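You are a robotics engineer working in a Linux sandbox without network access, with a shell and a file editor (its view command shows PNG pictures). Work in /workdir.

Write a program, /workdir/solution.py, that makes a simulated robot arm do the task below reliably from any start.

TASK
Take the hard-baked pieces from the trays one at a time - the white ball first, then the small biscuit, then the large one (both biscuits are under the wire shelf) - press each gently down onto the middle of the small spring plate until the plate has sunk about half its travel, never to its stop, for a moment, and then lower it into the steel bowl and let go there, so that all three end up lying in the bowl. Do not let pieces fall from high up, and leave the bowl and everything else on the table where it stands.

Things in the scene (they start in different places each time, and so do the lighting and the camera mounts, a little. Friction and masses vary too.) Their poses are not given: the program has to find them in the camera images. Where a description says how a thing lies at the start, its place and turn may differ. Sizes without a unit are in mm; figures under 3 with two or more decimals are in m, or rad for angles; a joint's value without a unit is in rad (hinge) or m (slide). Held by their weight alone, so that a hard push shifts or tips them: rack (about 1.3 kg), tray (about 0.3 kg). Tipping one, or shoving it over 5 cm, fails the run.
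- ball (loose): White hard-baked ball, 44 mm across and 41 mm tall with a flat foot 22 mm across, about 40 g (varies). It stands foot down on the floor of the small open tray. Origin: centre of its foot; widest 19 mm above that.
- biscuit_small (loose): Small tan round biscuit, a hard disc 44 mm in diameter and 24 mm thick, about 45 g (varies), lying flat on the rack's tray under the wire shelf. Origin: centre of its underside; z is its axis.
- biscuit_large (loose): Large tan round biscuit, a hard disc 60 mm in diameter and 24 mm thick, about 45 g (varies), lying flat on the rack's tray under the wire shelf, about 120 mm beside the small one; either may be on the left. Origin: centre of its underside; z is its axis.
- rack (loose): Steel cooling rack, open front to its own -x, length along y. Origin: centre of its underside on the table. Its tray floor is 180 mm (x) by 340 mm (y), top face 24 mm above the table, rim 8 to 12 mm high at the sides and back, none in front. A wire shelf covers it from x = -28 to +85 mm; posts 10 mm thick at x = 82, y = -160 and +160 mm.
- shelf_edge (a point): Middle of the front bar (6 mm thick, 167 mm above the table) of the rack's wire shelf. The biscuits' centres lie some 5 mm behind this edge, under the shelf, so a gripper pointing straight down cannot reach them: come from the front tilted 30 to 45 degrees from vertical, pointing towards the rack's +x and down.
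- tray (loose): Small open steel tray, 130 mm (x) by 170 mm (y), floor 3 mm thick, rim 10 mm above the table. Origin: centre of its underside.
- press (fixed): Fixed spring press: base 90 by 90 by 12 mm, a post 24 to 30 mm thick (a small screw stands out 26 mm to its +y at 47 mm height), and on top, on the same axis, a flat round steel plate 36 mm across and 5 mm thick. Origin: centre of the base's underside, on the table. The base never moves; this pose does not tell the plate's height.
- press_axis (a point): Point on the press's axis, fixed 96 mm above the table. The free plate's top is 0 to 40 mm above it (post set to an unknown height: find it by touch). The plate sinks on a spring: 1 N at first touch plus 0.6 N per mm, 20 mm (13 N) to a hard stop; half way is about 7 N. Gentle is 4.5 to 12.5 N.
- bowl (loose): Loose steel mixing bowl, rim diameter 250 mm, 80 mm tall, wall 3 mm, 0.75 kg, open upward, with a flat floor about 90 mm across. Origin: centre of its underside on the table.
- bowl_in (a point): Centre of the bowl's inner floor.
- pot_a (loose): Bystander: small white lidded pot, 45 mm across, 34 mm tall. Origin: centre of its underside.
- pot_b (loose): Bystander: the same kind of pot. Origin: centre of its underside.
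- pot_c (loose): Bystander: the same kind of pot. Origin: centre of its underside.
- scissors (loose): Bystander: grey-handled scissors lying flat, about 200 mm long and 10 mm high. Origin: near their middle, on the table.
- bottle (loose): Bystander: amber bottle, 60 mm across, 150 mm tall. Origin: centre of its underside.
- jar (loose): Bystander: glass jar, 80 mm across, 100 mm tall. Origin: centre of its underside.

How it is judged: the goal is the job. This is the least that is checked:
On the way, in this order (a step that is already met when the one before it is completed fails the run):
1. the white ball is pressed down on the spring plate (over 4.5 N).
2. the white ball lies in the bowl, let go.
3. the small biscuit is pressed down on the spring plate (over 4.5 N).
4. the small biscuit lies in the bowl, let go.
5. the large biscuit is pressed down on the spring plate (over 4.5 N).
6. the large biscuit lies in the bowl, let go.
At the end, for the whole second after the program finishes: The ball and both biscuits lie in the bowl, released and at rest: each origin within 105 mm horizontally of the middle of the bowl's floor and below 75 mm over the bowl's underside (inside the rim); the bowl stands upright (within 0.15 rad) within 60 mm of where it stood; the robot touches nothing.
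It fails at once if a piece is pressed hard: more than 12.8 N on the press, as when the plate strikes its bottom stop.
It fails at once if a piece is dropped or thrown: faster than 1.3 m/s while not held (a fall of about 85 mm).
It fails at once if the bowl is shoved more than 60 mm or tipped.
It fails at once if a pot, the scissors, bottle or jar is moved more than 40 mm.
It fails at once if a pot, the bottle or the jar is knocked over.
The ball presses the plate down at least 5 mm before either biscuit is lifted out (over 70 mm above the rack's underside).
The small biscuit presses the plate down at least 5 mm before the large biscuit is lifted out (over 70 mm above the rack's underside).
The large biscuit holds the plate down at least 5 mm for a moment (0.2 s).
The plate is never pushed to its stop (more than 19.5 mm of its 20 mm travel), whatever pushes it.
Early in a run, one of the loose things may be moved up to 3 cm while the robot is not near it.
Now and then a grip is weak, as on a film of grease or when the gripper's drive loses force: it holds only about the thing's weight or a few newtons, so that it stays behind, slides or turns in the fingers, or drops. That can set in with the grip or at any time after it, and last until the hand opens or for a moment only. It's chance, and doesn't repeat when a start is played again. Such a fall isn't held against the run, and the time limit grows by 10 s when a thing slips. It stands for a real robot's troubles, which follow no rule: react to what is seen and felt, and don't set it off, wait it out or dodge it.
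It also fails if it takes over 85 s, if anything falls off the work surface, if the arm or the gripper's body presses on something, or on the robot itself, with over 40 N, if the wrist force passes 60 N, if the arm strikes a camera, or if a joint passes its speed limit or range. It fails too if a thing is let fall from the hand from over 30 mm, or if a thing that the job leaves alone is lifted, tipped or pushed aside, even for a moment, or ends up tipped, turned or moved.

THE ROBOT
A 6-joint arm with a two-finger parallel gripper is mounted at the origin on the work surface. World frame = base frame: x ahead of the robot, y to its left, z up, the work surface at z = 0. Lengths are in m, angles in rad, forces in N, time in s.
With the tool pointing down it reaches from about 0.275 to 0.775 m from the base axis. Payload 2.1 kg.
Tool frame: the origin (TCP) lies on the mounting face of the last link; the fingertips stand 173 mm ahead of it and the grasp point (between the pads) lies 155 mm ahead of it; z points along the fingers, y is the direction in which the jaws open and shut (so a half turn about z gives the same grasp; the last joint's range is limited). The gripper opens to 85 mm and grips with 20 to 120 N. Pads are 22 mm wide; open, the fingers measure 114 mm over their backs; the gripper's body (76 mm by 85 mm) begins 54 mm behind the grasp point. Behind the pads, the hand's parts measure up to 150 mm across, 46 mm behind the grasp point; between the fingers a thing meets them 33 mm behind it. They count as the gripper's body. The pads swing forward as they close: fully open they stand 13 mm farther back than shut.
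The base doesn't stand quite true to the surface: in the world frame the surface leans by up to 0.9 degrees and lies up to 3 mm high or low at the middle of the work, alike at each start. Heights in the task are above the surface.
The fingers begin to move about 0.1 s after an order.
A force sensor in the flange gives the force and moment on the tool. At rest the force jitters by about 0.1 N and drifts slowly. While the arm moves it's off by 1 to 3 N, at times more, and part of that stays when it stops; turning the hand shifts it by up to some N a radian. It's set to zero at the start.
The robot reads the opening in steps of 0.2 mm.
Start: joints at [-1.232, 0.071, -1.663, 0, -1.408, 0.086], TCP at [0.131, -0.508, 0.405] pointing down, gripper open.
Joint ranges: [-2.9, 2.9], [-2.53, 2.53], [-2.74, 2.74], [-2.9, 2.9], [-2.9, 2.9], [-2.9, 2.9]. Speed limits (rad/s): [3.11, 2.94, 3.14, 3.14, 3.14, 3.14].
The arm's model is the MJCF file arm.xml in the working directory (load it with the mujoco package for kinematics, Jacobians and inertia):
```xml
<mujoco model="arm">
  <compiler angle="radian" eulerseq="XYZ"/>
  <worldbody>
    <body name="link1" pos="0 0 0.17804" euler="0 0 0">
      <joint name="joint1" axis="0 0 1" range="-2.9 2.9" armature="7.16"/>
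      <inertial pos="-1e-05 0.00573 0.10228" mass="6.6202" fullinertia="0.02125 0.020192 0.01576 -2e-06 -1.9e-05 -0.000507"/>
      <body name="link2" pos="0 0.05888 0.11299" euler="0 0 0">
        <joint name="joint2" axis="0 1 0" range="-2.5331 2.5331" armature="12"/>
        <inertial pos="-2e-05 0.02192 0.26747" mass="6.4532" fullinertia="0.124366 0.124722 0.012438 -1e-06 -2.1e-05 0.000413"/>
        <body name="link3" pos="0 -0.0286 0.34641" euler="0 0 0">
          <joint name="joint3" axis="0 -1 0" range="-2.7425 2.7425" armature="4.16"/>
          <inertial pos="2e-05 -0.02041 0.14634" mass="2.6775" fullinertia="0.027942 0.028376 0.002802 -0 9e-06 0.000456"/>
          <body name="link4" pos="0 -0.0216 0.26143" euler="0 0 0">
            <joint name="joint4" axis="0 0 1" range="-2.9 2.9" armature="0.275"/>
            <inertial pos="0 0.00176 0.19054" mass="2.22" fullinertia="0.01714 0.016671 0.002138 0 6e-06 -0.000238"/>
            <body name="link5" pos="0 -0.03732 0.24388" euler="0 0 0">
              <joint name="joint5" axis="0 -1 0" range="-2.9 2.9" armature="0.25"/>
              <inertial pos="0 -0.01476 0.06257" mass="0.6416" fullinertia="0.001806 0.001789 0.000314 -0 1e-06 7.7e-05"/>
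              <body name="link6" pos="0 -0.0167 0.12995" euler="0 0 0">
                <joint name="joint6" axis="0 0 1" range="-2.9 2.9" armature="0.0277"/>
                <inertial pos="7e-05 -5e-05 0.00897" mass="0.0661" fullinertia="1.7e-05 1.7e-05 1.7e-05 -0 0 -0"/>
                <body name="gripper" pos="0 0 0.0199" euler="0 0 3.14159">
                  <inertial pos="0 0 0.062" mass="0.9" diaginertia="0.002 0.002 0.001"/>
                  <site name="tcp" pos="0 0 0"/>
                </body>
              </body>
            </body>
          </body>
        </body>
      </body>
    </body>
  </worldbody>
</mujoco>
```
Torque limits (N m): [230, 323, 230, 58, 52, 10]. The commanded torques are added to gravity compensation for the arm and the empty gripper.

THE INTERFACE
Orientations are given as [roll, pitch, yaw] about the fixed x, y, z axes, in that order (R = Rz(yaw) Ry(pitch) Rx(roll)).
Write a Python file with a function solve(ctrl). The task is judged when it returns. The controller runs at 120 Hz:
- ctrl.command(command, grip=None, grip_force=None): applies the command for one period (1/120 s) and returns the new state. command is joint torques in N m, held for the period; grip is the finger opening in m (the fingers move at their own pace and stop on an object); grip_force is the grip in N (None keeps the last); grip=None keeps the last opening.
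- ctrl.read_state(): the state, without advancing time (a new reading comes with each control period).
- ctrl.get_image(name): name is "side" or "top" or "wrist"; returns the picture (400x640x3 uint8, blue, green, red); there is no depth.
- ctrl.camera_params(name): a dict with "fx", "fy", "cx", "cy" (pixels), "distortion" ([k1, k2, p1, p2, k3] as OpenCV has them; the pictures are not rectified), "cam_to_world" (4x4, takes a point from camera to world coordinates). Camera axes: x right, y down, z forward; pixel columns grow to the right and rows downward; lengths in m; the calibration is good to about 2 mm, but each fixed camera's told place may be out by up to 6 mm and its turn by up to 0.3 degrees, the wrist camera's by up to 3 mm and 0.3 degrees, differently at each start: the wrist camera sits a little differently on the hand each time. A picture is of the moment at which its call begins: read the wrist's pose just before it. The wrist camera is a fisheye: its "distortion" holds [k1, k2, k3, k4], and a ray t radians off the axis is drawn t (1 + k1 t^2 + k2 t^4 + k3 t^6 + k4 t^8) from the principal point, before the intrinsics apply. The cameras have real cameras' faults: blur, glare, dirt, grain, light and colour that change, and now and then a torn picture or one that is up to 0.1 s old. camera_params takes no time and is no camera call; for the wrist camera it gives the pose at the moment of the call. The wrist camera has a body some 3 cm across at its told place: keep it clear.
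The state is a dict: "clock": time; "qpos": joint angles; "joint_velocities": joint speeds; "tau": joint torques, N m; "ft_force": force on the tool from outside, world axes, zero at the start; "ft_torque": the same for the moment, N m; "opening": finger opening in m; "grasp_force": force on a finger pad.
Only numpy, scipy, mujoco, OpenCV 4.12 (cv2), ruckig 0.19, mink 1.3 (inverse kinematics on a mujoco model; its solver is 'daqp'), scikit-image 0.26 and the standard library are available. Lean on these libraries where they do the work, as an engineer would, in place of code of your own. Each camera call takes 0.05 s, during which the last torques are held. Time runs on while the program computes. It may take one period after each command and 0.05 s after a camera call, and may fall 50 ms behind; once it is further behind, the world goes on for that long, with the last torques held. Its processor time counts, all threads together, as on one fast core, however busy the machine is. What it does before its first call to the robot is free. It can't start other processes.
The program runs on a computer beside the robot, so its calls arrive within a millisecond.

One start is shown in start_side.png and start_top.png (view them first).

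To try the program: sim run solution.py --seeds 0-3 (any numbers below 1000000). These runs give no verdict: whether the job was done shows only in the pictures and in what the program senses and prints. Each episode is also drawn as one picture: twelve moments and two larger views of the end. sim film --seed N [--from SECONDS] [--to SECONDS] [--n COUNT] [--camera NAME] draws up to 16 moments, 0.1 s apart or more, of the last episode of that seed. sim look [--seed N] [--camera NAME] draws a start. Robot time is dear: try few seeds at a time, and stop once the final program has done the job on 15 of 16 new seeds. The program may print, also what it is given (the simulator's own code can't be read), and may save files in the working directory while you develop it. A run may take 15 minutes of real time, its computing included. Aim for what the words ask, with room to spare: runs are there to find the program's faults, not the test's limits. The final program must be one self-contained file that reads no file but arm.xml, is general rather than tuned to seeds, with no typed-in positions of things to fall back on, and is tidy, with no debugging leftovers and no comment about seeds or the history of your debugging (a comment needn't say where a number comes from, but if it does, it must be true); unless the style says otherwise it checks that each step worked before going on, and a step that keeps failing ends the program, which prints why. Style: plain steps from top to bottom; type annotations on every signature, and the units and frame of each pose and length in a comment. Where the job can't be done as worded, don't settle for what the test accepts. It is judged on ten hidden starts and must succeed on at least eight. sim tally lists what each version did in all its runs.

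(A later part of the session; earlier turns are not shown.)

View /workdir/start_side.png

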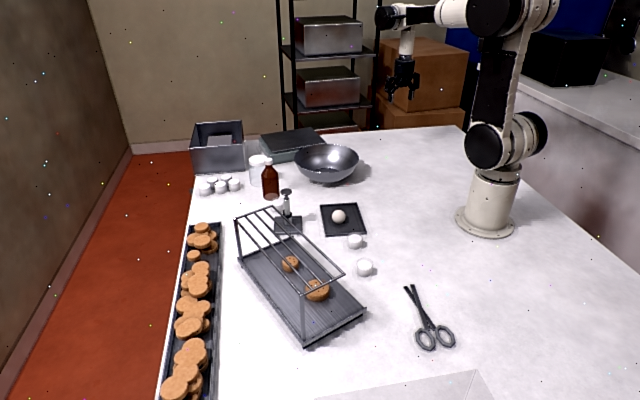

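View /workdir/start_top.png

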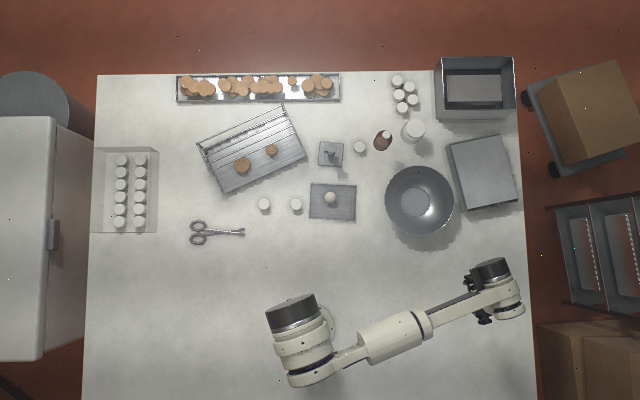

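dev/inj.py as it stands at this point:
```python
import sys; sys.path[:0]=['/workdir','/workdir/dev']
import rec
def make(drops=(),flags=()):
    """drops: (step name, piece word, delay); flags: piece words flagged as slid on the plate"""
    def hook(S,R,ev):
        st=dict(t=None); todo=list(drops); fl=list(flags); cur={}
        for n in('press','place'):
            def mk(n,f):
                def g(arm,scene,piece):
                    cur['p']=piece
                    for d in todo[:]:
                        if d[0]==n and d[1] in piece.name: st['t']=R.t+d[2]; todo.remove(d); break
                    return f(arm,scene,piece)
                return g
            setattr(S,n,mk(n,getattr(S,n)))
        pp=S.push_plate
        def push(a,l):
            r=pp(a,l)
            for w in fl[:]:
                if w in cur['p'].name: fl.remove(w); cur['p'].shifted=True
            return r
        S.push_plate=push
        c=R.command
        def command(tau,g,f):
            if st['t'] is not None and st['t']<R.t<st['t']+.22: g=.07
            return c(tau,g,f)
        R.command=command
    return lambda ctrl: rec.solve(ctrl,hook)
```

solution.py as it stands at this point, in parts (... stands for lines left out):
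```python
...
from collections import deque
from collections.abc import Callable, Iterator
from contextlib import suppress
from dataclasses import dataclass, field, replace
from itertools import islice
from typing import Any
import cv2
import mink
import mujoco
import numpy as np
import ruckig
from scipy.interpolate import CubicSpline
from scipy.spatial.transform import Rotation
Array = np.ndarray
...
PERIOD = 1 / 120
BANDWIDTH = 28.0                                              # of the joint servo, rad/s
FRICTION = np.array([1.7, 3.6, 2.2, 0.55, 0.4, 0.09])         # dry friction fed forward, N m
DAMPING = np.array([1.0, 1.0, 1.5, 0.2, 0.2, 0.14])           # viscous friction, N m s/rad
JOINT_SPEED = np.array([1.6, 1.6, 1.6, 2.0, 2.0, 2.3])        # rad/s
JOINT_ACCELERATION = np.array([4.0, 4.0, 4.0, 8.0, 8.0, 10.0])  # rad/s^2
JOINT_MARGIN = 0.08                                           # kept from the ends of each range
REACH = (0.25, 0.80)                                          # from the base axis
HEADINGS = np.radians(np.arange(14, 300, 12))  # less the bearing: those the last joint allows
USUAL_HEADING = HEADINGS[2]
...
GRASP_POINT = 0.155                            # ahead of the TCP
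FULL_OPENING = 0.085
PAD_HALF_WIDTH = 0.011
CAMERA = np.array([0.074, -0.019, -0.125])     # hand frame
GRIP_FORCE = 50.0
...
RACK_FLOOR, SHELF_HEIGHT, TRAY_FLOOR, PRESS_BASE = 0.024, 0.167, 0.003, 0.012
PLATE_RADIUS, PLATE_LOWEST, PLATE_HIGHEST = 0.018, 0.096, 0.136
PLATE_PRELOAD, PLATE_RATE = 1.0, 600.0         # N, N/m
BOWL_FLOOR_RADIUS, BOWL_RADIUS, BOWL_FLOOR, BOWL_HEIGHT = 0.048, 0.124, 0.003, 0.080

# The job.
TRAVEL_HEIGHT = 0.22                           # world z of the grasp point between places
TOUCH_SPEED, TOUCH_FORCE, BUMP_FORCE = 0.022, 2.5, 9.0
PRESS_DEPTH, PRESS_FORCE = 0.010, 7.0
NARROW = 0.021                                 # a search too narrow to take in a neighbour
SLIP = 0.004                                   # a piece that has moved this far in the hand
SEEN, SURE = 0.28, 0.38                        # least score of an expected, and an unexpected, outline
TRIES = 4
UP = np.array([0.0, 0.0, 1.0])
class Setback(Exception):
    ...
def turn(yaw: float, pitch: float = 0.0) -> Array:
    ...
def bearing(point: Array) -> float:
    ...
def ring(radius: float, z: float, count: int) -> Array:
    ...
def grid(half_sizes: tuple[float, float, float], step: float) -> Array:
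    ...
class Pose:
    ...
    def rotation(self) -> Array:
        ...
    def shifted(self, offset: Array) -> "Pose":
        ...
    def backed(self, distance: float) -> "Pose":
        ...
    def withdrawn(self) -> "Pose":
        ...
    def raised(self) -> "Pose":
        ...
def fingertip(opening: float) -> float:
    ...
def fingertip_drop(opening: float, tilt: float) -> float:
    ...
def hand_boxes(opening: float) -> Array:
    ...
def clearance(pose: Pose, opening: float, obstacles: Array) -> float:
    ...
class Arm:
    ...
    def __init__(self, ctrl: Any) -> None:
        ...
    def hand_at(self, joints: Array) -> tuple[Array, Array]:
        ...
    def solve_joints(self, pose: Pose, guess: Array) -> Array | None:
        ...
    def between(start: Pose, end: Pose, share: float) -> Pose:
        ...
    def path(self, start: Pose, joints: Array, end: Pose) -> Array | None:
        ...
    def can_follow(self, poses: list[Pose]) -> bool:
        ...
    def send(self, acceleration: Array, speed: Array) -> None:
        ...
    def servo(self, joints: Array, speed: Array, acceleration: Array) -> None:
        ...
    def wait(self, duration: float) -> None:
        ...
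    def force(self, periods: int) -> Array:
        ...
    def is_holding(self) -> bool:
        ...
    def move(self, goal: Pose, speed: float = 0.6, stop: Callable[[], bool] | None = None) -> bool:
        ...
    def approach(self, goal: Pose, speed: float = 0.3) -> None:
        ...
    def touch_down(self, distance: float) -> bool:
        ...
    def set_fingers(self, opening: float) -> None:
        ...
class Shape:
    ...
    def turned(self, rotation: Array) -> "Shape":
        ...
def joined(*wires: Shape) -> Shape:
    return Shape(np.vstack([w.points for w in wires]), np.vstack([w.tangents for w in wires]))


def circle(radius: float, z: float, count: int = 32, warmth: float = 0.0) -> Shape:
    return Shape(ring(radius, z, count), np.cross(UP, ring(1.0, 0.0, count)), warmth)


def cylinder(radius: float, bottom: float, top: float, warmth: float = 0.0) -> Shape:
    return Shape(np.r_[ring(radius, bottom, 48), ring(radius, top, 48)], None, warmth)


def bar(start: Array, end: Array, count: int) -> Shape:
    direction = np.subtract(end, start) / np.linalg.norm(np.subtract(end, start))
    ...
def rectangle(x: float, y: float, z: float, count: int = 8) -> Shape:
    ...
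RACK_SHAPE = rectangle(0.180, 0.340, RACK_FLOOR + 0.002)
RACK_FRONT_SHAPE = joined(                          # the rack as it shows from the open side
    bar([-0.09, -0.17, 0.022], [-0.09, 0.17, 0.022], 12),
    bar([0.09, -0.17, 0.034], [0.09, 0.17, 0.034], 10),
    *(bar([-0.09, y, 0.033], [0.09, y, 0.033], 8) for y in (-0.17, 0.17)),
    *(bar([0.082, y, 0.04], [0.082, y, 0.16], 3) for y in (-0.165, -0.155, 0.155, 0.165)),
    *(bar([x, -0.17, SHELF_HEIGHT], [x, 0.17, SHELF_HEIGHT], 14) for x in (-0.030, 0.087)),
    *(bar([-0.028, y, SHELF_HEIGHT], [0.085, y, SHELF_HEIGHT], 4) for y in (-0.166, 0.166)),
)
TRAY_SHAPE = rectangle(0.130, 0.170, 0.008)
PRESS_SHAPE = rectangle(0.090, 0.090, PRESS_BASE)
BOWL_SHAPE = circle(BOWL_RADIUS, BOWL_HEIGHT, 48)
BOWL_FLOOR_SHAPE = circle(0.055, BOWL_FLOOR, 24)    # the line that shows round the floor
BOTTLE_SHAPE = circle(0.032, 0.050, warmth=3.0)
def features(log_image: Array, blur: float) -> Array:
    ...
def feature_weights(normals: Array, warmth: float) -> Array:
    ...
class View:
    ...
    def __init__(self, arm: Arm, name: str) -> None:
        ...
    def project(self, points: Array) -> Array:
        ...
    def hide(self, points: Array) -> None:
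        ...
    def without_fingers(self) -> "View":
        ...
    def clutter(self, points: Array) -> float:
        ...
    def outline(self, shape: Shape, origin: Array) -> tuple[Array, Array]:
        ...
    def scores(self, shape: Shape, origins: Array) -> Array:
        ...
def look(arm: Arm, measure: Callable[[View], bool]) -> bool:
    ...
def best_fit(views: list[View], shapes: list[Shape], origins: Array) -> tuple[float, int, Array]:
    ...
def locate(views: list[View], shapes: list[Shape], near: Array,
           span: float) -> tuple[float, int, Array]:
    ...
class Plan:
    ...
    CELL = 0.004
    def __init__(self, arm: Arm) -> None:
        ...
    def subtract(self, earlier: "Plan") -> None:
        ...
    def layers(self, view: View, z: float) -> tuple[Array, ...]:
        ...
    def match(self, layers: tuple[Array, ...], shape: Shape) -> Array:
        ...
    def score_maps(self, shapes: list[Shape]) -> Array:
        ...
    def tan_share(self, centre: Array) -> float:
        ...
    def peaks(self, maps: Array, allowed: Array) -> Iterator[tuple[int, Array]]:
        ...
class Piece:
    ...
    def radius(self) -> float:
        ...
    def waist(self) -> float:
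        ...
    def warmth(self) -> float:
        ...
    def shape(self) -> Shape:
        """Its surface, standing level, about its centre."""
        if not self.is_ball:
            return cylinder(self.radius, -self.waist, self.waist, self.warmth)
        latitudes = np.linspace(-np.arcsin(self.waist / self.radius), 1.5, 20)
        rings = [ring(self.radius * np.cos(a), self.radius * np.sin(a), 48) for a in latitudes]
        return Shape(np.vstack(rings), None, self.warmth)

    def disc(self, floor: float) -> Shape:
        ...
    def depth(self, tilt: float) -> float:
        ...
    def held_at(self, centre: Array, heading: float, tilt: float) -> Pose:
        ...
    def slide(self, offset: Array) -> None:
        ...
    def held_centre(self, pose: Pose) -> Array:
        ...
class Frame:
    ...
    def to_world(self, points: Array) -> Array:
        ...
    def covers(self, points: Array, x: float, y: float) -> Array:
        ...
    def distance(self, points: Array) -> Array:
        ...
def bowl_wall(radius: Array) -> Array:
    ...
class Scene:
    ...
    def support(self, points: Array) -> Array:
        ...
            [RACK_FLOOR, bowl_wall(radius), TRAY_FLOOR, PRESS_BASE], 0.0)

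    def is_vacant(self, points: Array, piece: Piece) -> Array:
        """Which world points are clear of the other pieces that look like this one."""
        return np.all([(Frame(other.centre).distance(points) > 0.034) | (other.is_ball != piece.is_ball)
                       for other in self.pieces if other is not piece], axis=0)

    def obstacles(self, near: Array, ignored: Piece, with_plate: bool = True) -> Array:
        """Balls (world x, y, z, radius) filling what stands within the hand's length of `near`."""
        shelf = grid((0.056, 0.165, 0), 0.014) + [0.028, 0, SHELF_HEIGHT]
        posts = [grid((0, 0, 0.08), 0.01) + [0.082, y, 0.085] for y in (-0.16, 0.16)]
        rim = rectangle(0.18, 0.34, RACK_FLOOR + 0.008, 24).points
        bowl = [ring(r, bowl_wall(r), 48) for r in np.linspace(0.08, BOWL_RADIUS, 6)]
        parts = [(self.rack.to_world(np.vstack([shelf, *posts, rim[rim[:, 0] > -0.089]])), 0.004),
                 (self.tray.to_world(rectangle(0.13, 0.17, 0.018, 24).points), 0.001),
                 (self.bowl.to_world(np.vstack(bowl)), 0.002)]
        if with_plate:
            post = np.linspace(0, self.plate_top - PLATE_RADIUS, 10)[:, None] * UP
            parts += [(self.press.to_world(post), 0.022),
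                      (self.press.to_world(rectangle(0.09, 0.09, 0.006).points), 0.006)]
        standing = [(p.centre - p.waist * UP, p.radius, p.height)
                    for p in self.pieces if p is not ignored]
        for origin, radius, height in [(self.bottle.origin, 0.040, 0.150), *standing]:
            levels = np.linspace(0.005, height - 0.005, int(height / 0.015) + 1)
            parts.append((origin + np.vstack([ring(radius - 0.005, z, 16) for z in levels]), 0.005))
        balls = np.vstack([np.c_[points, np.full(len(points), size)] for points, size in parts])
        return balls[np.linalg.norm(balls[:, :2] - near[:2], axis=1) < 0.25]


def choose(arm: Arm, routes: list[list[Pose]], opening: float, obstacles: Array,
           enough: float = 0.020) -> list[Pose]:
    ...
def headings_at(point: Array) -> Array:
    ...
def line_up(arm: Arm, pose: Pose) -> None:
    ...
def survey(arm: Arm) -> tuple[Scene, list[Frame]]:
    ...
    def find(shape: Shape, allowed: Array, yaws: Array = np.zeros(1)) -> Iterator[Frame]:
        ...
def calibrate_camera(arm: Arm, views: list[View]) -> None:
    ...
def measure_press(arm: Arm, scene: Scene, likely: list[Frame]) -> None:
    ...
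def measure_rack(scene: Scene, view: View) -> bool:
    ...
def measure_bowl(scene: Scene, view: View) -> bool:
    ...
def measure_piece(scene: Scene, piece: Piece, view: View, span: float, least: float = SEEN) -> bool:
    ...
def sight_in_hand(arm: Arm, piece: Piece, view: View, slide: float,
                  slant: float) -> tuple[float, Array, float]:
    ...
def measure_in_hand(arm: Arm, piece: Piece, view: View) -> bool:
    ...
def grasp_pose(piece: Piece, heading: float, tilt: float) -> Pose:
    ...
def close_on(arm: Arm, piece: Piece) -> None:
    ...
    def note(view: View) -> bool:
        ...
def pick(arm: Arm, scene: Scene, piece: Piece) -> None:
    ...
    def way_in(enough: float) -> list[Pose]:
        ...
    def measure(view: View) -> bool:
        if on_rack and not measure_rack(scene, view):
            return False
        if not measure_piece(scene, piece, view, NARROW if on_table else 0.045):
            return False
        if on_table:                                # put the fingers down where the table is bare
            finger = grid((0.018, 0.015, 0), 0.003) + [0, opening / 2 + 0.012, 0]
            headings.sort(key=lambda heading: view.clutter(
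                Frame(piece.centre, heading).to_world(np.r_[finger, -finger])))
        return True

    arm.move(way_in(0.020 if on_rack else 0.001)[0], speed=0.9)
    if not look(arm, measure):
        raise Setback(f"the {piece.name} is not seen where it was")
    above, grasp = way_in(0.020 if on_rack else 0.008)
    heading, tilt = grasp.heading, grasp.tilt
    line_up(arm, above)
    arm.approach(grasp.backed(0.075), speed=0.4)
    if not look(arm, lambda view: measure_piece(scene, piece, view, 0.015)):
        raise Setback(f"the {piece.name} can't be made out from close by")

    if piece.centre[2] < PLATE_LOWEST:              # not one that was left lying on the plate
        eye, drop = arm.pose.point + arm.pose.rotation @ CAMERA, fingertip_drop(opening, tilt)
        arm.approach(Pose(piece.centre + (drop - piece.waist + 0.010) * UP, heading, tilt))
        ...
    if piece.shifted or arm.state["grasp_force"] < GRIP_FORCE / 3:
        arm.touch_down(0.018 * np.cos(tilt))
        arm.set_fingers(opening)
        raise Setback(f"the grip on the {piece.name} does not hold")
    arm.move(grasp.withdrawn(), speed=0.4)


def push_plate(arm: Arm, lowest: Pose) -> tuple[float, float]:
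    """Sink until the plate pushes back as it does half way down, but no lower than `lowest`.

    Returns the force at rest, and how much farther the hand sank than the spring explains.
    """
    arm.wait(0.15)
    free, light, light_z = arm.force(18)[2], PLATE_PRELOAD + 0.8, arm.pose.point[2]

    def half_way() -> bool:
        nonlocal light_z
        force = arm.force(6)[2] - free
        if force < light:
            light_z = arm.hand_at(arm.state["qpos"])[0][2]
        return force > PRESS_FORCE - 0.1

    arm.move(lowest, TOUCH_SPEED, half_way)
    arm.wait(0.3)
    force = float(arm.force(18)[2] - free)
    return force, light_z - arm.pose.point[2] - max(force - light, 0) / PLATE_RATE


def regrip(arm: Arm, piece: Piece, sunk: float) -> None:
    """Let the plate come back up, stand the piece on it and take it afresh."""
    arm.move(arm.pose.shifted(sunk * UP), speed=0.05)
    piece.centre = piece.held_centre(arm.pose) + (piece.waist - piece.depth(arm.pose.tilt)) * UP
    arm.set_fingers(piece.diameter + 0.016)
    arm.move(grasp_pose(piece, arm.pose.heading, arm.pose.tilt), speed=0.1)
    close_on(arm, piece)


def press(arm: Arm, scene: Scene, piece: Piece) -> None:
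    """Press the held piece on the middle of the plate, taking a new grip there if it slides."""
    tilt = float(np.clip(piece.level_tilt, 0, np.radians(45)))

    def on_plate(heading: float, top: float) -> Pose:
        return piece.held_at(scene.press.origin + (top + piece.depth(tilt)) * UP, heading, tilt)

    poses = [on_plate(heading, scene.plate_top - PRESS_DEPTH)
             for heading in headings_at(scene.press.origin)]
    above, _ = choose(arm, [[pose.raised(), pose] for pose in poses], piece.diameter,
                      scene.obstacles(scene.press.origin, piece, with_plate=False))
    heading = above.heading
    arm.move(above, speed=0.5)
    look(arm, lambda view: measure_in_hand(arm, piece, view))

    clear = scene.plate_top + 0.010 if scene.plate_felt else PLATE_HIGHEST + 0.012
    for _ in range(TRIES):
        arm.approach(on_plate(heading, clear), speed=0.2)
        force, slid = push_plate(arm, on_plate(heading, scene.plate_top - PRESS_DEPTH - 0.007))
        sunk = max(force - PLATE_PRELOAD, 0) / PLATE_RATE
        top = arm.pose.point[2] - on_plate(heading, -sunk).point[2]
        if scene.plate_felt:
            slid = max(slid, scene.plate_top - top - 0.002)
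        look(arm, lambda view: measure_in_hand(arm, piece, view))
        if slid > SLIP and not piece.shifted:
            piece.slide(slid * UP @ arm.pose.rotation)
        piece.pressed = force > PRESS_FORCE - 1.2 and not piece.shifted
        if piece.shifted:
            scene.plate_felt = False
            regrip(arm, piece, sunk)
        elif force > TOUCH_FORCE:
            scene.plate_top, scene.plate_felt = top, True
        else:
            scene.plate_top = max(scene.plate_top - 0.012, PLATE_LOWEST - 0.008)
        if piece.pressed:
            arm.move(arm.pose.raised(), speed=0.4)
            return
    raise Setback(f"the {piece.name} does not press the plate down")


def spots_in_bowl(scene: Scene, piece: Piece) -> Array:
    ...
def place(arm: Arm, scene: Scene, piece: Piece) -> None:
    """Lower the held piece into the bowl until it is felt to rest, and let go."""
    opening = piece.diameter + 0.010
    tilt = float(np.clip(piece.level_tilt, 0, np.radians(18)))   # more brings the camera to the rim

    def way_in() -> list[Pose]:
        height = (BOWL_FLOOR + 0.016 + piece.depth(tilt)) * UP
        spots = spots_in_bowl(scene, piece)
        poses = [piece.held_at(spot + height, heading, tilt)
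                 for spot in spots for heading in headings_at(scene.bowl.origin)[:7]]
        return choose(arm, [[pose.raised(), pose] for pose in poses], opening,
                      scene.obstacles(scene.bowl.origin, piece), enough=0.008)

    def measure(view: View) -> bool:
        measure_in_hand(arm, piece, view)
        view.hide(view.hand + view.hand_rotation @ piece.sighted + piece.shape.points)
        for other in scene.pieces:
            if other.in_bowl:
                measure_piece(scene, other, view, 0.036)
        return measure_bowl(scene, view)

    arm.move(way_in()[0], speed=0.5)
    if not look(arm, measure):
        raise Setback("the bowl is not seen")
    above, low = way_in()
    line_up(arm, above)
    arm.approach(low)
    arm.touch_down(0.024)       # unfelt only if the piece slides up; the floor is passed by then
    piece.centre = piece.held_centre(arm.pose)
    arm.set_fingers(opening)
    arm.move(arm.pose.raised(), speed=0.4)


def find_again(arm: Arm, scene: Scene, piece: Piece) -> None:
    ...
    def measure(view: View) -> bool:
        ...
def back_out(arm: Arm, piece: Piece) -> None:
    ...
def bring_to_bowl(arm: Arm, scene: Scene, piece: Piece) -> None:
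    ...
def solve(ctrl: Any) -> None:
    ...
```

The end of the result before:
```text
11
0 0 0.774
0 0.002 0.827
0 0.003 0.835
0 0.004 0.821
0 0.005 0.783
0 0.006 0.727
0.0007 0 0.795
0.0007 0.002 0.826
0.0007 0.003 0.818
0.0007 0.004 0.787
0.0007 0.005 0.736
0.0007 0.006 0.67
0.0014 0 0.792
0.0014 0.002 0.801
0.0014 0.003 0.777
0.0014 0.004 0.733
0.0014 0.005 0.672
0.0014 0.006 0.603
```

```bash
cd /workdir; python - <<'E'
s=open('solution.py').read()
def rep(a,b,n=1):
    global s
    assert s.count(a)>=1,a
    s=s.replace(a,b)
def cut(a,b,new=''):
    global s
    i=s.index(a); j=s.index(b,i); s=s[:i]+new+s[j:]
cut("def cylinder(","def bar(")
cut("        if not self.is_ball:\n            return cyl","\n    def disc",'''        r, h, bevel = self.radius, self.waist, 0.003
        if self.is_ball:
            profile = [(r * np.cos(a), r * np.sin(a)) for a in np.linspace(-np.arcsin(h / r), 1.5, 20)]
        else:
            profile = [(r - bevel, -h), (r, bevel - h), (r, h - bevel), (r - bevel, h)]
        return Shape(np.vstack([ring(radius, z, 48) for radius, z in profile]), None, self.warmth)
''')
cut("        rim = rectangle(0.18","        standing =",'''        rim = rectangle(0.18, 0.34, RACK_FLOOR + 0.008, 24).points
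        rack = [shelf, *posts, rim[rim[:, 0] > -0.089]]
        if not self.rack.covers(near, 0.18, 0.34):
            rack.append(grid((0.09, 0.165, 0), 0.015) + (RACK_FLOOR - 0.004) * UP)
        tray_rim = rectangle(0.13, 0.17, 0.018, 24).points    # made taller, as the fingers feel lower
        bowl = [ring(r, bowl_wall(r), 48) for r in np.linspace(0.08, BOWL_RADIUS, 6)]
        parts = [(self.rack.to_world(np.vstack(rack)), 0.004), (self.tray.to_world(tray_rim), 0.001),
                 (self.bowl.to_world(np.vstack(bowl)), 0.002)]
        if with_press:
            post = np.linspace(0, self.plate_top - PLATE_RADIUS, 10)[:, None] * UP
            base = grid((0.04, 0.04, 0), 0.01) + PRESS_BASE / 2 * UP
            parts += [(self.press.to_world(post), 0.022), (self.press.to_world(base), PRESS_BASE / 2)]
''')
rep("with_plate","with_press")
rep("(drop - piece.waist + 0.010) * UP, heading, tilt))","(drop - piece.waist + 0.010) * UP, heading, tilt), 0.06)")
rep("TRIES = 4","TRIES = 5")
rep("arm.move(above, speed=0.5)","arm.move(above, CARRY_SPEED)")
rep("arm.move(way_in()[0], speed=0.5)","arm.move(way_in()[0], CARRY_SPEED)")
rep("TOUCH_SPEED, TOUCH_FORCE, BUMP_FORCE = 0.022, 2.5, 9.0","CARRY_SPEED, TOUCH_SPEED = 0.4, 0.022          # m/s\nTOUCH_FORCE, BUMP_FORCE = 2.5, 9.0")
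rep('''def push_plate(arm: Arm, lowest: Pose)''','''def push_plate(arm: Arm, lowest: Pose, unloaded: float)''')
rep('''    Returns the force at rest, and how much farther the hand sank than the spring explains.
    """
    arm.wait(0.15)
    free, light, light_z = arm.force(18)[2], PLATE_PRELOAD + 0.8, arm.pose.point[2]
''','''    `unloaded` is the sensor's upward force well above the plate, in case the piece already touches.
    Returns the force at rest, and how much farther the hand sank than the spring explains.
    """
    arm.wait(0.15)
    free = min(arm.force(18)[2], unloaded + 1.5)
    light, light_z = PLATE_PRELOAD + 0.8, arm.pose.point[2]
''')
cut("def regrip","def press(",'''def regrip(arm: Arm, scene: Scene, piece: Piece, sunk: float) -> None:
    """Let the plate come back up, stand the piece on it and take it afresh."""
    arm.move(arm.pose.shifted(sunk * UP), speed=0.05)
    piece.centre = np.r_[piece.held_centre(arm.pose)[:2], scene.plate_top + piece.waist]
    arm.set_fingers(piece.diameter + 0.016)
    arm.move(grasp_pose(piece, arm.pose.heading, arm.pose.tilt), speed=0.1)
    close_on(arm, piece)


''')
cut("    clear = scene.plate_top","        sunk =",'''    unloaded = arm.force(12)[2]
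    clear = scene.plate_top + 0.010 if scene.plate_felt else PLATE_HIGHEST + 0.012
    for _ in range(TRIES):
        arm.move(on_plate(heading, clear), 0.2, lambda: arm.force(3)[2] - unloaded > BUMP_FORCE)
        lowest = on_plate(heading, scene.plate_top - PRESS_DEPTH - 0.007)
        force, slid = push_plate(arm, lowest, unloaded)
''')
rep('''            scene.plate_felt = False
            regrip(arm, piece, sunk)''','''            regrip(arm, scene, piece, sunk)''')
rep('''    arm.touch_down(0.024)       # unfelt only if the piece slides up; the floor is passed by then
''','''    if not arm.touch_down(0.032):
        raise Setback("the bowl's floor is not felt")
''')
open('solution.py','w').write(s)
s=open('dev/inj.py').read()
rep("def push(a,l):\n            r=pp(a,l)","def push(*a):\n            r=pp(*a)")
open('dev/inj.py','w').write(s)
E
cat solution.py
```

```text
"""Press the ball and the two biscuits on the spring plate, one by one, and lay them in the bowl.

Lengths are in m, angles in rad, forces in N and times in s. Positions are in the world (base)
frame unless marked "hand frame": the tool's axes with the origin at the grasp point.
"""
from collections import deque
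from collections.abc import Callable, Iterator
from contextlib import suppress
from dataclasses import dataclass, field, replace
from itertools import islice
from typing import Any

import cv2
import mink
import mujoco
import numpy as np
import ruckig
from scipy.interpolate import CubicSpline
from scipy.spatial.transform import Rotation

Array = np.ndarray

# The arm.
PERIOD = 1 / 120
BANDWIDTH = 28.0                                              # of the joint servo, rad/s
FRICTION = np.array([1.7, 3.6, 2.2, 0.55, 0.4, 0.09])         # dry friction fed forward, N m
DAMPING = np.array([1.0, 1.0, 1.5, 0.2, 0.2, 0.14])           # viscous friction, N m s/rad
JOINT_SPEED = np.array([1.6, 1.6, 1.6, 2.0, 2.0, 2.3])        # rad/s
JOINT_ACCELERATION = np.array([4.0, 4.0, 4.0, 8.0, 8.0, 10.0])  # rad/s^2
JOINT_MARGIN = 0.08                                           # kept from the ends of each range
REACH = (0.25, 0.80)                                          # from the base axis
HEADINGS = np.radians(np.arange(14, 300, 12))  # less the bearing: those the last joint allows
USUAL_HEADING = HEADINGS[2]

# The hand.
GRASP_POINT = 0.155                            # ahead of the TCP
FULL_OPENING = 0.085
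PAD_HALF_WIDTH = 0.011
CAMERA = np.array([0.074, -0.019, -0.125])     # hand frame
GRIP_FORCE = 50.0

# The things; heights are above the table.
RACK_FLOOR, SHELF_HEIGHT, TRAY_FLOOR, PRESS_BASE = 0.024, 0.167, 0.003, 0.012
PLATE_RADIUS, PLATE_LOWEST, PLATE_HIGHEST = 0.018, 0.096, 0.136
PLATE_PRELOAD, PLATE_RATE = 1.0, 600.0         # N, N/m
BOWL_FLOOR_RADIUS, BOWL_RADIUS, BOWL_FLOOR, BOWL_HEIGHT = 0.048, 0.124, 0.003, 0.080

# The job.
TRAVEL_HEIGHT = 0.22                           # world z of the grasp point between places
CARRY_SPEED, TOUCH_SPEED = 0.4, 0.022          # m/s
TOUCH_FORCE, BUMP_FORCE = 2.5, 9.0
PRESS_DEPTH, PRESS_FORCE = 0.010, 7.0
NARROW = 0.021                                 # a search too narrow to take in a neighbour
SLIP = 0.004                                   # a piece that has moved this far in the hand
SEEN, SURE = 0.28, 0.38                        # least score of an expected, and an unexpected, outline
TRIES = 5
UP = np.array([0.0, 0.0, 1.0])


class Setback(Exception):
    """A step did not work; the piece in question can be tried again."""


# ---------------------------------------------------------------- geometry

def turn(yaw: float, pitch: float = 0.0) -> Array:
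    """Rz(yaw) Ry(pitch)."""
    return Rotation.from_euler("ZY", [yaw, pitch]).as_matrix()


def bearing(point: Array) -> float:
    return float(np.arctan2(point[1], point[0]))


def ring(radius: float, z: float, count: int) -> Array:
    """Points anticlockwise round the z axis."""
    angle = np.linspace(0, 2 * np.pi, count, endpoint=False)
    return np.c_[radius * np.cos(angle), radius * np.sin(angle), np.full(count, z)]


def grid(half_sizes: tuple[float, float, float], step: float) -> Array:
    """Points filling a box round the origin."""
    axes = [step * np.arange(-round(half / step), round(half / step) + 1) for half in half_sizes]
    return np.stack(np.meshgrid(*axes, indexing="ij"), -1).reshape(-1, 3)


@dataclass(frozen=True)
class Pose:
    """A pose of the hand with level jaws. The camera is on the side opposite to the heading."""
    point: Array      # the grasp point, world
    heading: float    # the way the fingers lean, about world z from world x
    tilt: float       # of the fingers, from straight down

    @property
    def rotation(self) -> Array:
        return turn(self.heading, np.pi - self.tilt)

    def shifted(self, offset: Array) -> "Pose":
        return replace(self, point=self.point + offset)

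    def backed(self, distance: float) -> "Pose":
        """Drawn back along the fingers."""
        return self.shifted(-distance * self.rotation[:, 2])

    def withdrawn(self) -> "Pose":
        """Drawn back along the fingers up to travel height."""
        return self.backed((TRAVEL_HEIGHT - self.point[2]) / np.cos(self.tilt))

    def raised(self) -> "Pose":
        """Straight above, at travel height."""
        return self.shifted((TRAVEL_HEIGHT - self.point[2]) * UP)


def fingertip(opening: float) -> float:
    """How far the fingertips stand ahead of the grasp point; the pads swing on an arc."""
    return 0.018 - 0.013 * (opening / FULL_OPENING) ** 2.5


def fingertip_drop(opening: float, tilt: float) -> float:
    """How far the lowest corner of the pads lies under the grasp point."""
    return fingertip(opening) * np.cos(tilt) + PAD_HALF_WIDTH * np.sin(tilt)


def hand_boxes(opening: float) -> Array:
    """The fingers, linkage, body and camera as (low corner, high corner), hand frame."""
    inner, outer, tip = opening / 2, opening / 2 + 0.015, fingertip(opening)
    return np.array([
        [[-0.012, inner, -0.04], [0.012, outer, tip]],
        [[-0.012, -outer, -0.04], [0.012, -inner, tip]],
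        [[-0.019, -0.075, -0.09], [0.019, 0.075, -0.033]],
        [[-0.038, -0.043, -0.30], [0.038, 0.043, -0.054]],
        [CAMERA - 0.018, CAMERA + 0.018],
    ])


def clearance(pose: Pose, opening: float, obstacles: Array) -> float:
    """The gap between the hand and the nearest obstacle (rows of world x, y, z and radius)."""
    points = ((obstacles[:, :3] - pose.point) @ pose.rotation)[:, None]
    boxes = hand_boxes(opening)
    outside = np.maximum(np.maximum(boxes[:, 0] - points, points - boxes[:, 1]), 0)
    gaps = np.sqrt(np.einsum("nbk,nbk->nb", outside, outside).min(1))
    return float((gaps - obstacles[:, 3]).min())


# ---------------------------------------------------------------- the arm

class Arm:
    """Joint servo, hand moves and the gripper."""

    def __init__(self, ctrl: Any) -> None:
        self.ctrl = ctrl
        self.model = mujoco.MjModel.from_xml_path("arm.xml")
        self.model.opt.gravity[:] = 0                      # the robot compensates gravity itself
        self.data = mujoco.MjData(self.model)
        self.configuration = mink.Configuration(self.model)
        self.task = mink.FrameTask("tcp", "site", 1.0, 0.3, lm_damping=0.05)
        self.state = ctrl.read_state()
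        self.joints = np.array(self.state["qpos"])         # where the servo is told to be
        self.integral = np.zeros(6)
        self.grip = FULL_OPENING
        self.camera_shift = np.zeros(3)                    # from its told place, hand frame
        self.forces = deque([self.state["ft_force"]], maxlen=18)
        point, rotation = self.hand_at(self.joints)
        heading = bearing(point) + (bearing(-rotation[:, 0]) - bearing(point)) % (2 * np.pi)
        self.pose = self.home = Pose(point, heading, 0.0)  # where the hand is told to be

    def hand_at(self, joints: Array) -> tuple[Array, Array]:
        """The grasp point and the tool's rotation, world."""
        self.data.qpos[:] = joints
        mujoco.mj_kinematics(self.model, self.data)
        rotation = self.data.site("tcp").xmat.reshape(3, 3).copy()
        return self.data.site("tcp").xpos + GRASP_POINT * rotation[:, 2], rotation

    def solve_joints(self, pose: Pose, guess: Array) -> Array | None:
        rotation = pose.rotation
        self.task.set_target(mink.SE3.from_rotation_and_translation(
            mink.SO3.from_matrix(rotation), pose.point - GRASP_POINT * rotation[:, 2]))
        self.configuration.update(guess)
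        for _ in range(20):
            change = mink.solve_ik(self.configuration, [self.task], 1.0, "daqp", 1e-6, limits=[])
            self.configuration.integrate_inplace(change, 1.0)
            if np.abs(change).max() < 2e-3:
                joints = self.configuration.q
                inside = np.all(np.abs(joints) < self.model.jnt_range[:, 1] - JOINT_MARGIN)
                return joints if inside else None
        return None

    @staticmethod
    def between(start: Pose, end: Pose, share: float) -> Pose:
        """A pose on the way, which curves round the base as the arm does."""
        a, b = (np.array([np.hypot(*p.point[:2]), bearing(p.point), p.point[2], p.heading, p.tilt])
                for p in (start, end))
        radius, angle, z, heading, tilt = a + share * (b - a)
        return Pose(np.array([radius * np.cos(angle), radius * np.sin(angle), z]), heading, tilt)

    def path(self, start: Pose, joints: Array, end: Pose) -> Array | None:
        """Evenly spaced joint positions from start to end, or None if the arm can't follow."""
        turning = max(abs(end.heading - start.heading), 2 * abs(end.tilt - start.tilt))
        count = 3 + int(max(np.linalg.norm(end.point - start.point) / 0.04, turning / 0.2))
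        path = [joints]
        for share in np.linspace(0, 1, count)[1:]:
            path.append(self.solve_joints(self.between(start, end, share), path[-1]))
            if path[-1] is None or np.abs(path[-1] - path[-2]).max() > 0.5:
                return None
        return np.array(path)

    def can_follow(self, poses: list[Pose]) -> bool:
        pose, joints = self.pose, self.joints
        for goal in poses:
            path = self.path(pose, joints, goal)
            if path is None:
                return False
            pose, joints = goal, path[-1]
        return True

    def send(self, acceleration: Array, speed: Array) -> None:
        """One period of the torque that gives this joint acceleration at this speed."""
        self.data.qpos[:], self.data.qvel[:] = self.state["qpos"], speed
        self.data.qacc[:] = acceleration + self.integral
        mujoco.mj_inverse(self.model, self.data)
        torque = self.data.qfrc_inverse + FRICTION * np.tanh(speed / 0.005) + DAMPING * speed
        self.state = self.ctrl.command(torque, self.grip, GRIP_FORCE)
        self.forces.append(self.state["ft_force"])

    def servo(self, joints: Array, speed: Array, acceleration: Array) -> None:
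        self.joints, self.state = joints, self.ctrl.read_state()
        error = joints - self.state["qpos"]
        self.integral += 5 * BANDWIDTH ** 2 * PERIOD * error
        self.send(acceleration + BANDWIDTH ** 2 * error
                  + 1.8 * BANDWIDTH * (speed - self.state["joint_velocities"]), speed)

    def wait(self, duration: float) -> None:
        """Stand still, and leave a steady torque on for whatever computing follows."""
        for _ in range(round(duration / PERIOD)):
            self.servo(self.joints, np.zeros(6), np.zeros(6))
        self.send(np.zeros(6), np.zeros(6))

    def force(self, periods: int) -> Array:
        """The force on the tool, world axes, averaged over the last periods."""
        return np.mean(list(self.forces)[-periods:], axis=0)

    def is_holding(self) -> bool:
        return self.grip == 0 and self.state["opening"] > 0.012

    def move(self, goal: Pose, speed: float = 0.6, stop: Callable[[], bool] | None = None) -> bool:
        """Move the hand to the goal. Returns whether `stop` ended the move early.

        The hand also halts if the fingers close in, which is how a piece leaving them feels.
        """
        least_opening = self.state["opening"] - 0.005 if self.is_holding() else -1.0
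        start, path = self.pose, self.path(self.pose, self.joints, goal)
        if path is None:
            raise Setback(f"the arm can't reach {goal.point.round(3)}")
        shares = np.linspace(0, 1, len(path))
        spline = CubicSpline(shares, path)
        rates = np.abs(spline(shares, 1)).max(0) + 1e-6
        length = np.linalg.norm(goal.point - start.point) + 1e-6
        acceleration = min((JOINT_ACCELERATION / rates).min(), 1.6 / length, 200.0)
        order, now = ruckig.InputParameter(1), ruckig.OutputParameter(1)
        order.current_position, order.target_position = [0.0], [1.0]
        order.max_velocity = [min((JOINT_SPEED / rates).min(), speed / length, 20.0)]
        order.max_acceleration, order.max_jerk = [acceleration], [12 * acceleration]
        generator, stopped, result = ruckig.Ruckig(1, PERIOD), False, ruckig.Result.Working
        while result == ruckig.Result.Working:
            if not stopped and (self.state["opening"] < least_opening or (stop and stop())):
                stopped = True
                order.control_interface = ruckig.ControlInterface.Velocity
                order.max_acceleration, order.max_jerk = [3 * acceleration], [200 * acceleration]
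            result = generator.update(order, now)
            now.pass_to_input(order)
            share, rate = now.new_position[0], now.new_velocity[0]
            self.servo(spline(share), spline(share, 1) * rate,
                       spline(share, 2) * rate ** 2 + spline(share, 1) * now.new_acceleration[0])
        self.pose = self.between(start, goal, now.new_position[0])
        self.wait(PERIOD)
        if self.state["opening"] < least_opening:
            raise Setback("the piece slipped in the fingers on the way")
        return stopped

    def approach(self, goal: Pose, speed: float = 0.3) -> None:
        """Move in among the things, giving up if the hand meets one."""
        free = self.force(6)
        if self.move(goal, speed, lambda: np.linalg.norm(self.force(3) - free) > BUMP_FORCE):
            raise Setback("the hand met something on its way in")

    def touch_down(self, distance: float) -> bool:
        """Sink slowly until something is felt, at most this far. Returns whether it was."""
        self.wait(0.12)
        free = self.force(12)[2]
        return self.move(self.pose.shifted(-distance * UP), TOUCH_SPEED,
                         lambda: self.force(3)[2] - free > TOUCH_FORCE)

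    def set_fingers(self, opening: float) -> None:
        """Open or close, and wait until the fingers stand."""
        self.grip = min(opening, FULL_OPENING)
        self.wait(0.15)
        for _ in range(20):
            before = self.state["opening"]
            self.wait(0.06)
            if abs(self.state["opening"] - before) < 0.0005:
                return


# ---------------------------------------------------------------- seeing

@dataclass(frozen=True)
class Shape:
    """A model to match with pictures, about its own origin, in world axes."""
    points: Array
    tangents: Array | None = None   # of a wire at its points; None for a convex solid's surface
    warmth: float = 0.0             # weight of its being yellower than what surrounds it

    def turned(self, rotation: Array) -> "Shape":
        tangents = None if self.tangents is None else self.tangents @ rotation.T
        return Shape(self.points @ rotation.T, tangents, self.warmth)


def joined(*wires: Shape) -> Shape:
    return Shape(np.vstack([w.points for w in wires]), np.vstack([w.tangents for w in wires]))


def circle(radius: float, z: float, count: int = 32, warmth: float = 0.0) -> Shape:
< truncated lines 323-777 >
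...gin * [1, 1, 0], yaws[index])
    return score > SEEN


def measure_bowl(scene: Scene, view: View) -> bool:
    shape = joined(BOWL_SHAPE, BOWL_FLOOR_SHAPE)
    score, _, origin = locate([view], [shape], scene.bowl.origin, 0.045)
    if score > SEEN:
        scene.bowl = Frame(origin)
    return score > SEEN


def measure_piece(scene: Scene, piece: Piece, view: View, span: float, least: float = SEEN) -> bool:
    """Correct where the piece lies, within `span`. Returns whether it was seen."""
    spots = piece.centre + grid((span, span, 0), 0.003)
    support = scene.support(spots)
    if piece.centre[2] < PLATE_LOWEST:
        spots[:, 2] += support - scene.support(piece.centre)
    allowed = scene.is_vacant(spots, piece)
    if piece.is_ball and span > NARROW:             # on the bare table a pot looks just like it
        allowed &= support > 0
    if not allowed.any():
        return False
    _, _, rough = best_fit([view], [piece.shape], spots[allowed])
    score, _, centre = locate([view], [piece.shape], rough, 0.003)
    if score > least:
        piece.centre = centre
    return score > least


def sight_in_hand(arm: Arm, piece: Piece, view: View, slide: float,
                  slant: float) -> tuple[float, Array, float]:
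    """Match the held piece, allowing it so much sliding and turning between the pads.

    Returns the score, its centre (hand frame) and its turn. One picture tells distance poorly, so
    it is only taken to slide the way that its weight or the plate push it.
    """
    slants = np.zeros(1) if piece.is_ball else grid((slant, 0, 0), 0.14)[:, 0]
    lean = piece.level_tilt - arm.pose.tilt
    shapes = [piece.shape.turned(turn(arm.pose.heading, lean + angle)) for angle in slants]
    centre = view.hand + view.hand_rotation @ piece.sighted
    axes = turn(arm.pose.heading, lean).T
    score, index, centre = best_fit([view], shapes, centre + grid((0, 0.003, slide), 0.001) @ axes)
    return score, (centre - view.hand) @ view.hand_rotation, float(slants[index])


def measure_in_hand(arm: Arm, piece: Piece, view: View) -> bool:
    """Follow any sliding or turning of the held piece. Returns whether it was seen."""
    if not arm.is_holding():
        raise Setback(f"the {piece.name} has left the fingers")
    unmoved, _, _ = sight_in_hand(arm, piece, view, 0.003, 0.14)
    score, centre, slant = sight_in_hand(arm, piece, view, 0.022, 0.84)
    if score > max(SEEN, 1.25 * unmoved):
        piece.slide((centre - piece.sighted) * [1, 0, 1])
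        piece.level_tilt += slant
    return score > SEEN


# ---------------------------------------------------------------- the steps

def grasp_pose(piece: Piece, heading: float, tilt: float) -> Pose:
    """The pads' lowest corners close a little above the piece's underside."""
    gap = 0.008 if piece.is_ball else 0.006
    height = fingertip_drop(piece.diameter, tilt) + gap - piece.waist
    return Pose(piece.centre + height * UP, heading, tilt)


def close_on(arm: Arm, piece: Piece) -> None:
    """Grip the piece, and note how it then sits in the hand."""
    opening = arm.grip
    arm.set_fingers(0.0)
    if abs(arm.state["opening"] - piece.diameter) > 0.007:
        arm.set_fingers(opening)
        raise Setback(f"the fingers did not close across the {piece.name}")
    piece.in_hand = piece.sighted = (piece.centre - arm.pose.point) @ arm.pose.rotation * [1, 0, 1]
    piece.level_tilt, piece.shifted = arm.pose.tilt, False

    def note(view: View) -> bool:
        score, centre, _ = sight_in_hand(arm, piece, view, 0.007, 0.0)
        if score > SEEN:
            piece.sighted = centre
        return score > SEEN

    look(arm, note)


def pick(arm: Arm, scene: Scene, piece: Piece) -> None:
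    """Look at the piece, feel for what it lies on, grasp it and draw it out."""
    opening = arm.grip = min(piece.diameter + 0.026, FULL_OPENING)
    on_rack = bool(scene.rack.covers(piece.centre, 0.18, 0.34))
    on_table = scene.support(piece.centre) == 0
    headings, tilts = list(headings_at(piece.centre)), np.radians([0, 20, 40])
    if on_rack:
        headings = sorted(headings, key=lambda heading: abs(heading - scene.rack.yaw))[:7]
        tilts = np.radians([38, 41, 44])

    def way_in(enough: float) -> list[Pose]:
        poses = [grasp_pose(piece, heading, tilt) for tilt in tilts for heading in headings]
        return choose(arm, [[pose.withdrawn(), pose] for pose in poses], opening,
                      scene.obstacles(piece.centre, piece), enough)

    def measure(view: View) -> bool:
        if on_rack and not measure_rack(scene, view):
            return False
        if not measure_piece(scene, piece, view, NARROW if on_table else 0.045):
            return False
        if on_table:                                # put the fingers down where the table is bare
            finger = grid((0.018, 0.015, 0), 0.003) + [0, opening / 2 + 0.012, 0]
            headings.sort(key=lambda heading: view.clutter(
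                Frame(piece.centre, heading).to_world(np.r_[finger, -finger])))
        return True

    arm.move(way_in(0.020 if on_rack else 0.001)[0], speed=0.9)
    if not look(arm, measure):
        raise Setback(f"the {piece.name} is not seen where it was")
    above, grasp = way_in(0.020 if on_rack else 0.008)
    heading, tilt = grasp.heading, grasp.tilt
    line_up(arm, above)
    arm.approach(grasp.backed(0.075), speed=0.4)
    if not look(arm, lambda view: measure_piece(scene, piece, view, 0.015)):
        raise Setback(f"the {piece.name} can't be made out from close by")

    if piece.centre[2] < PLATE_LOWEST:              # not one that was left lying on the plate
        eye, drop = arm.pose.point + arm.pose.rotation @ CAMERA, fingertip_drop(opening, tilt)
        arm.approach(Pose(piece.centre + (drop - piece.waist + 0.010) * UP, heading, tilt), 0.06)
        if not arm.touch_down(0.024):
            raise Setback(f"nothing is felt under the {piece.name}")
        ray, z = piece.centre - eye, arm.pose.point[2] - drop + piece.waist
        piece.centre = eye + ray * (z - eye[2]) / ray[2]
    grasp = grasp_pose(piece, heading, tilt)
    arm.move(grasp, speed=0.2)
    close_on(arm, piece)

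    arm.move(grasp.backed(0.018), speed=0.1)
    look(arm, lambda view: measure_in_hand(arm, piece, view))
    if piece.shifted or arm.state["grasp_force"] < GRIP_FORCE / 3:
        arm.touch_down(0.018 * np.cos(tilt))
        arm.set_fingers(opening)
        raise Setback(f"the grip on the {piece.name} does not hold")
    arm.move(grasp.withdrawn(), speed=0.4)


def push_plate(arm: Arm, lowest: Pose, unloaded: float) -> tuple[float, float]:
    """Sink until the plate pushes back as it does half way down, but no lower than `lowest`.

    `unloaded` is the sensor's upward force well above the plate, in case the piece already touches.
    Returns the force at rest, and how much farther the hand sank than the spring explains.
    """
    arm.wait(0.15)
    free = min(arm.force(18)[2], unloaded + 1.5)
    light, light_z = PLATE_PRELOAD + 0.8, arm.pose.point[2]

    def half_way() -> bool:
        nonlocal light_z
        force = arm.force(6)[2] - free
        if force < light:
            light_z = arm.hand_at(arm.state["qpos"])[0][2]
        return force > PRESS_FORCE - 0.1

    arm.move(lowest, TOUCH_SPEED, half_way)
    arm.wait(0.3)
    force = float(arm.force(18)[2] - free)
    return force, light_z - arm.pose.point[2] - max(force - light, 0) / PLATE_RATE


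def regrip(arm: Arm, scene: Scene, piece: Piece, sunk: float) -> None:
    """Let the plate come back up, stand the piece on it and take it afresh."""
    arm.move(arm.pose.shifted(sunk * UP), speed=0.05)
    piece.centre = np.r_[piece.held_centre(arm.pose)[:2], scene.plate_top + piece.waist]
    arm.set_fingers(piece.diameter + 0.016)
    arm.move(grasp_pose(piece, arm.pose.heading, arm.pose.tilt), speed=0.1)
    close_on(arm, piece)


def press(arm: Arm, scene: Scene, piece: Piece) -> None:
    """Press the held piece on the middle of the plate, taking a new grip there if it slides."""
    tilt = float(np.clip(piece.level_tilt, 0, np.radians(45)))

    def on_plate(heading: float, top: float) -> Pose:
        return piece.held_at(scene.press.origin + (top + piece.depth(tilt)) * UP, heading, tilt)

    poses = [on_plate(heading, scene.plate_top - PRESS_DEPTH)
             for heading in headings_at(scene.press.origin)]
    above, _ = choose(arm, [[pose.raised(), pose] for pose in poses], piece.diameter,
                      scene.obstacles(scene.press.origin, piece, with_press=False))
    heading = above.heading
    arm.move(above, CARRY_SPEED)
    look(arm, lambda view: measure_in_hand(arm, piece, view))

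    unloaded = arm.force(12)[2]
    clear = scene.plate_top + 0.010 if scene.plate_felt else PLATE_HIGHEST + 0.012
    for _ in range(TRIES):
        arm.move(on_plate(heading, clear), 0.2, lambda: arm.force(3)[2] - unloaded > BUMP_FORCE)
        lowest = on_plate(heading, scene.plate_top - PRESS_DEPTH - 0.007)
        force, slid = push_plate(arm, lowest, unloaded)
        sunk = max(force - PLATE_PRELOAD, 0) / PLATE_RATE
        top = arm.pose.point[2] - on_plate(heading, -sunk).point[2]
        if scene.plate_felt:
            slid = max(slid, scene.plate_top - top - 0.002)
        look(arm, lambda view: measure_in_hand(arm, piece, view))
        if slid > SLIP and not piece.shifted:
            piece.slide(slid * UP @ arm.pose.rotation)
        piece.pressed = force > PRESS_FORCE - 1.2 and not piece.shifted
        if piece.shifted:
            regrip(arm, scene, piece, sunk)
        elif force > TOUCH_FORCE:
            scene.plate_top, scene.plate_felt = top, True
        else:
            scene.plate_top = max(scene.plate_top - 0.012, PLATE_LOWEST - 0.008)
        if piece.pressed:
            arm.move(arm.pose.raised(), speed=0.4)
            return
    raise Setback(f"the {piece.name} does not press the plate down")


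def spots_in_bowl(scene: Scene, piece: Piece) -> Array:
    """Free places (world) on the bowl's floor: next to the other pieces, to leave room for more."""
    spots = scene.bowl.origin + ring(0.035, 0.0, 18) @ turn(bearing(scene.bowl.origin)).T
    others = [other for other in scene.pieces if other.in_bowl]
    if not others:
        return spots
    gaps = np.min([Frame(other.centre).distance(spots) - other.radius - piece.radius
                   for other in others], axis=0)
    wanted = 0.010 if len(others) == 1 else 0.1
    order = np.argsort(np.abs(gaps - wanted) + (gaps < 0.005))
    return spots[order[:5]]


def place(arm: Arm, scene: Scene, piece: Piece) -> None:
    """Lower the held piece into the bowl until it is felt to rest, and let go."""
    opening = piece.diameter + 0.010
    tilt = float(np.clip(piece.level_tilt, 0, np.radians(18)))   # more brings the camera to the rim

    def way_in() -> list[Pose]:
        height = (BOWL_FLOOR + 0.016 + piece.depth(tilt)) * UP
        spots = spots_in_bowl(scene, piece)
        poses = [piece.held_at(spot + height, heading, tilt)
                 for spot in spots for heading in headings_at(scene.bowl.origin)[:7]]
        return choose(arm, [[pose.raised(), pose] for pose in poses], opening,
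                      scene.obstacles(scene.bowl.origin, piece), enough=0.008)

    def measure(view: View) -> bool:
        measure_in_hand(arm, piece, view)
        view.hide(view.hand + view.hand_rotation @ piece.sighted + piece.shape.points)
        for other in scene.pieces:
            if other.in_bowl:
                measure_piece(scene, other, view, 0.036)
        return measure_bowl(scene, view)

    arm.move(way_in()[0], CARRY_SPEED)
    if not look(arm, measure):
        raise Setback("the bowl is not seen")
    above, low = way_in()
    line_up(arm, above)
    arm.approach(low)
    if not arm.touch_down(0.032):
        raise Setback("the bowl's floor is not felt")
    piece.centre = piece.held_centre(arm.pose)
    arm.set_fingers(opening)
    arm.move(arm.pose.raised(), speed=0.4)


def find_again(arm: Arm, scene: Scene, piece: Piece) -> None:
    """Find a piece that has been let go or lost: close by if it is there, else anywhere."""
    last = piece.centre * [1, 1, 0]
    guesses = [(last + (scene.support(last) + piece.waist) * UP, 0.06)]
    if scene.press.distance(last) < 0.04:
        guesses.append((scene.press.origin + (scene.plate_top + piece.waist) * UP, 0.015))

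    def measure(view: View) -> bool:
        for centre, span in reversed(guesses):
            piece.centre = centre
            if measure_piece(scene, piece, view, span, SURE if piece.is_ball else 1.3 * SURE):
                return True
        return False

    if not look(arm, measure):
        arm.move(arm.home, speed=1.0)               # out of the fixed cameras' way
        plan, disc = Plan(arm), [piece.disc(0.005)]
        gain = plan.score_maps(disc) - scene.first_plan.score_maps(disc)
        plan.subtract(scene.first_plan)
        _, spot = next(plan.peaks(plan.score_maps(disc) + gain,
                                  plan.in_reach & scene.is_vacant(plan.cells, piece)))
        piece.centre = spot + (scene.support(spot) + piece.waist) * UP
    piece.in_bowl = piece.pressed and bool(scene.bowl.distance(piece.centre) < 0.09)


def back_out(arm: Arm, piece: Piece) -> None:
    """After a setback: up to travel height, with the fingers open unless they hold the piece."""
    if arm.grip == 0:
        piece.centre = piece.held_centre(arm.pose)
    arm.wait(0.3)
    with suppress(Setback):
        arm.move(arm.pose.withdrawn(), speed=0.4)
    arm.move(arm.pose.withdrawn(), speed=0.4)
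    if not arm.is_holding():
        arm.set_fingers(FULL_OPENING)


def bring_to_bowl(arm: Arm, scene: Scene, piece: Piece) -> None:
    """Pick, press and place one piece, carrying on from wherever a setback leaves it."""
    for attempt in range(TRIES):
        try:
            if attempt and not arm.is_holding():
                find_again(arm, scene, piece)
            if not piece.in_bowl:
                if not arm.is_holding():
                    pick(arm, scene, piece)
                if not piece.pressed:
                    press(arm, scene, piece)
                place(arm, scene, piece)
                find_again(arm, scene, piece)
            if not piece.in_bowl:
                raise Setback(f"the {piece.name} is not in the bowl")
            return
        except Setback as setback:
            print(f"Setback: {setback}")
            back_out(arm, piece)
    raise Setback(f"the {piece.name} failed {TRIES} times")


def solve(ctrl: Any) -> None:
    cv2.setNumThreads(1)
    arm = Arm(ctrl)
    try:
        scene, likely_presses = survey(arm)
        measure_press(arm, scene, likely_presses)
        for piece in scene.pieces:
            bring_to_bowl(arm, scene, piece)
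        print("All three pieces are pressed and lie in the bowl.")
    except Setback as setback:
        print(f"Stopped: {setback}")
```

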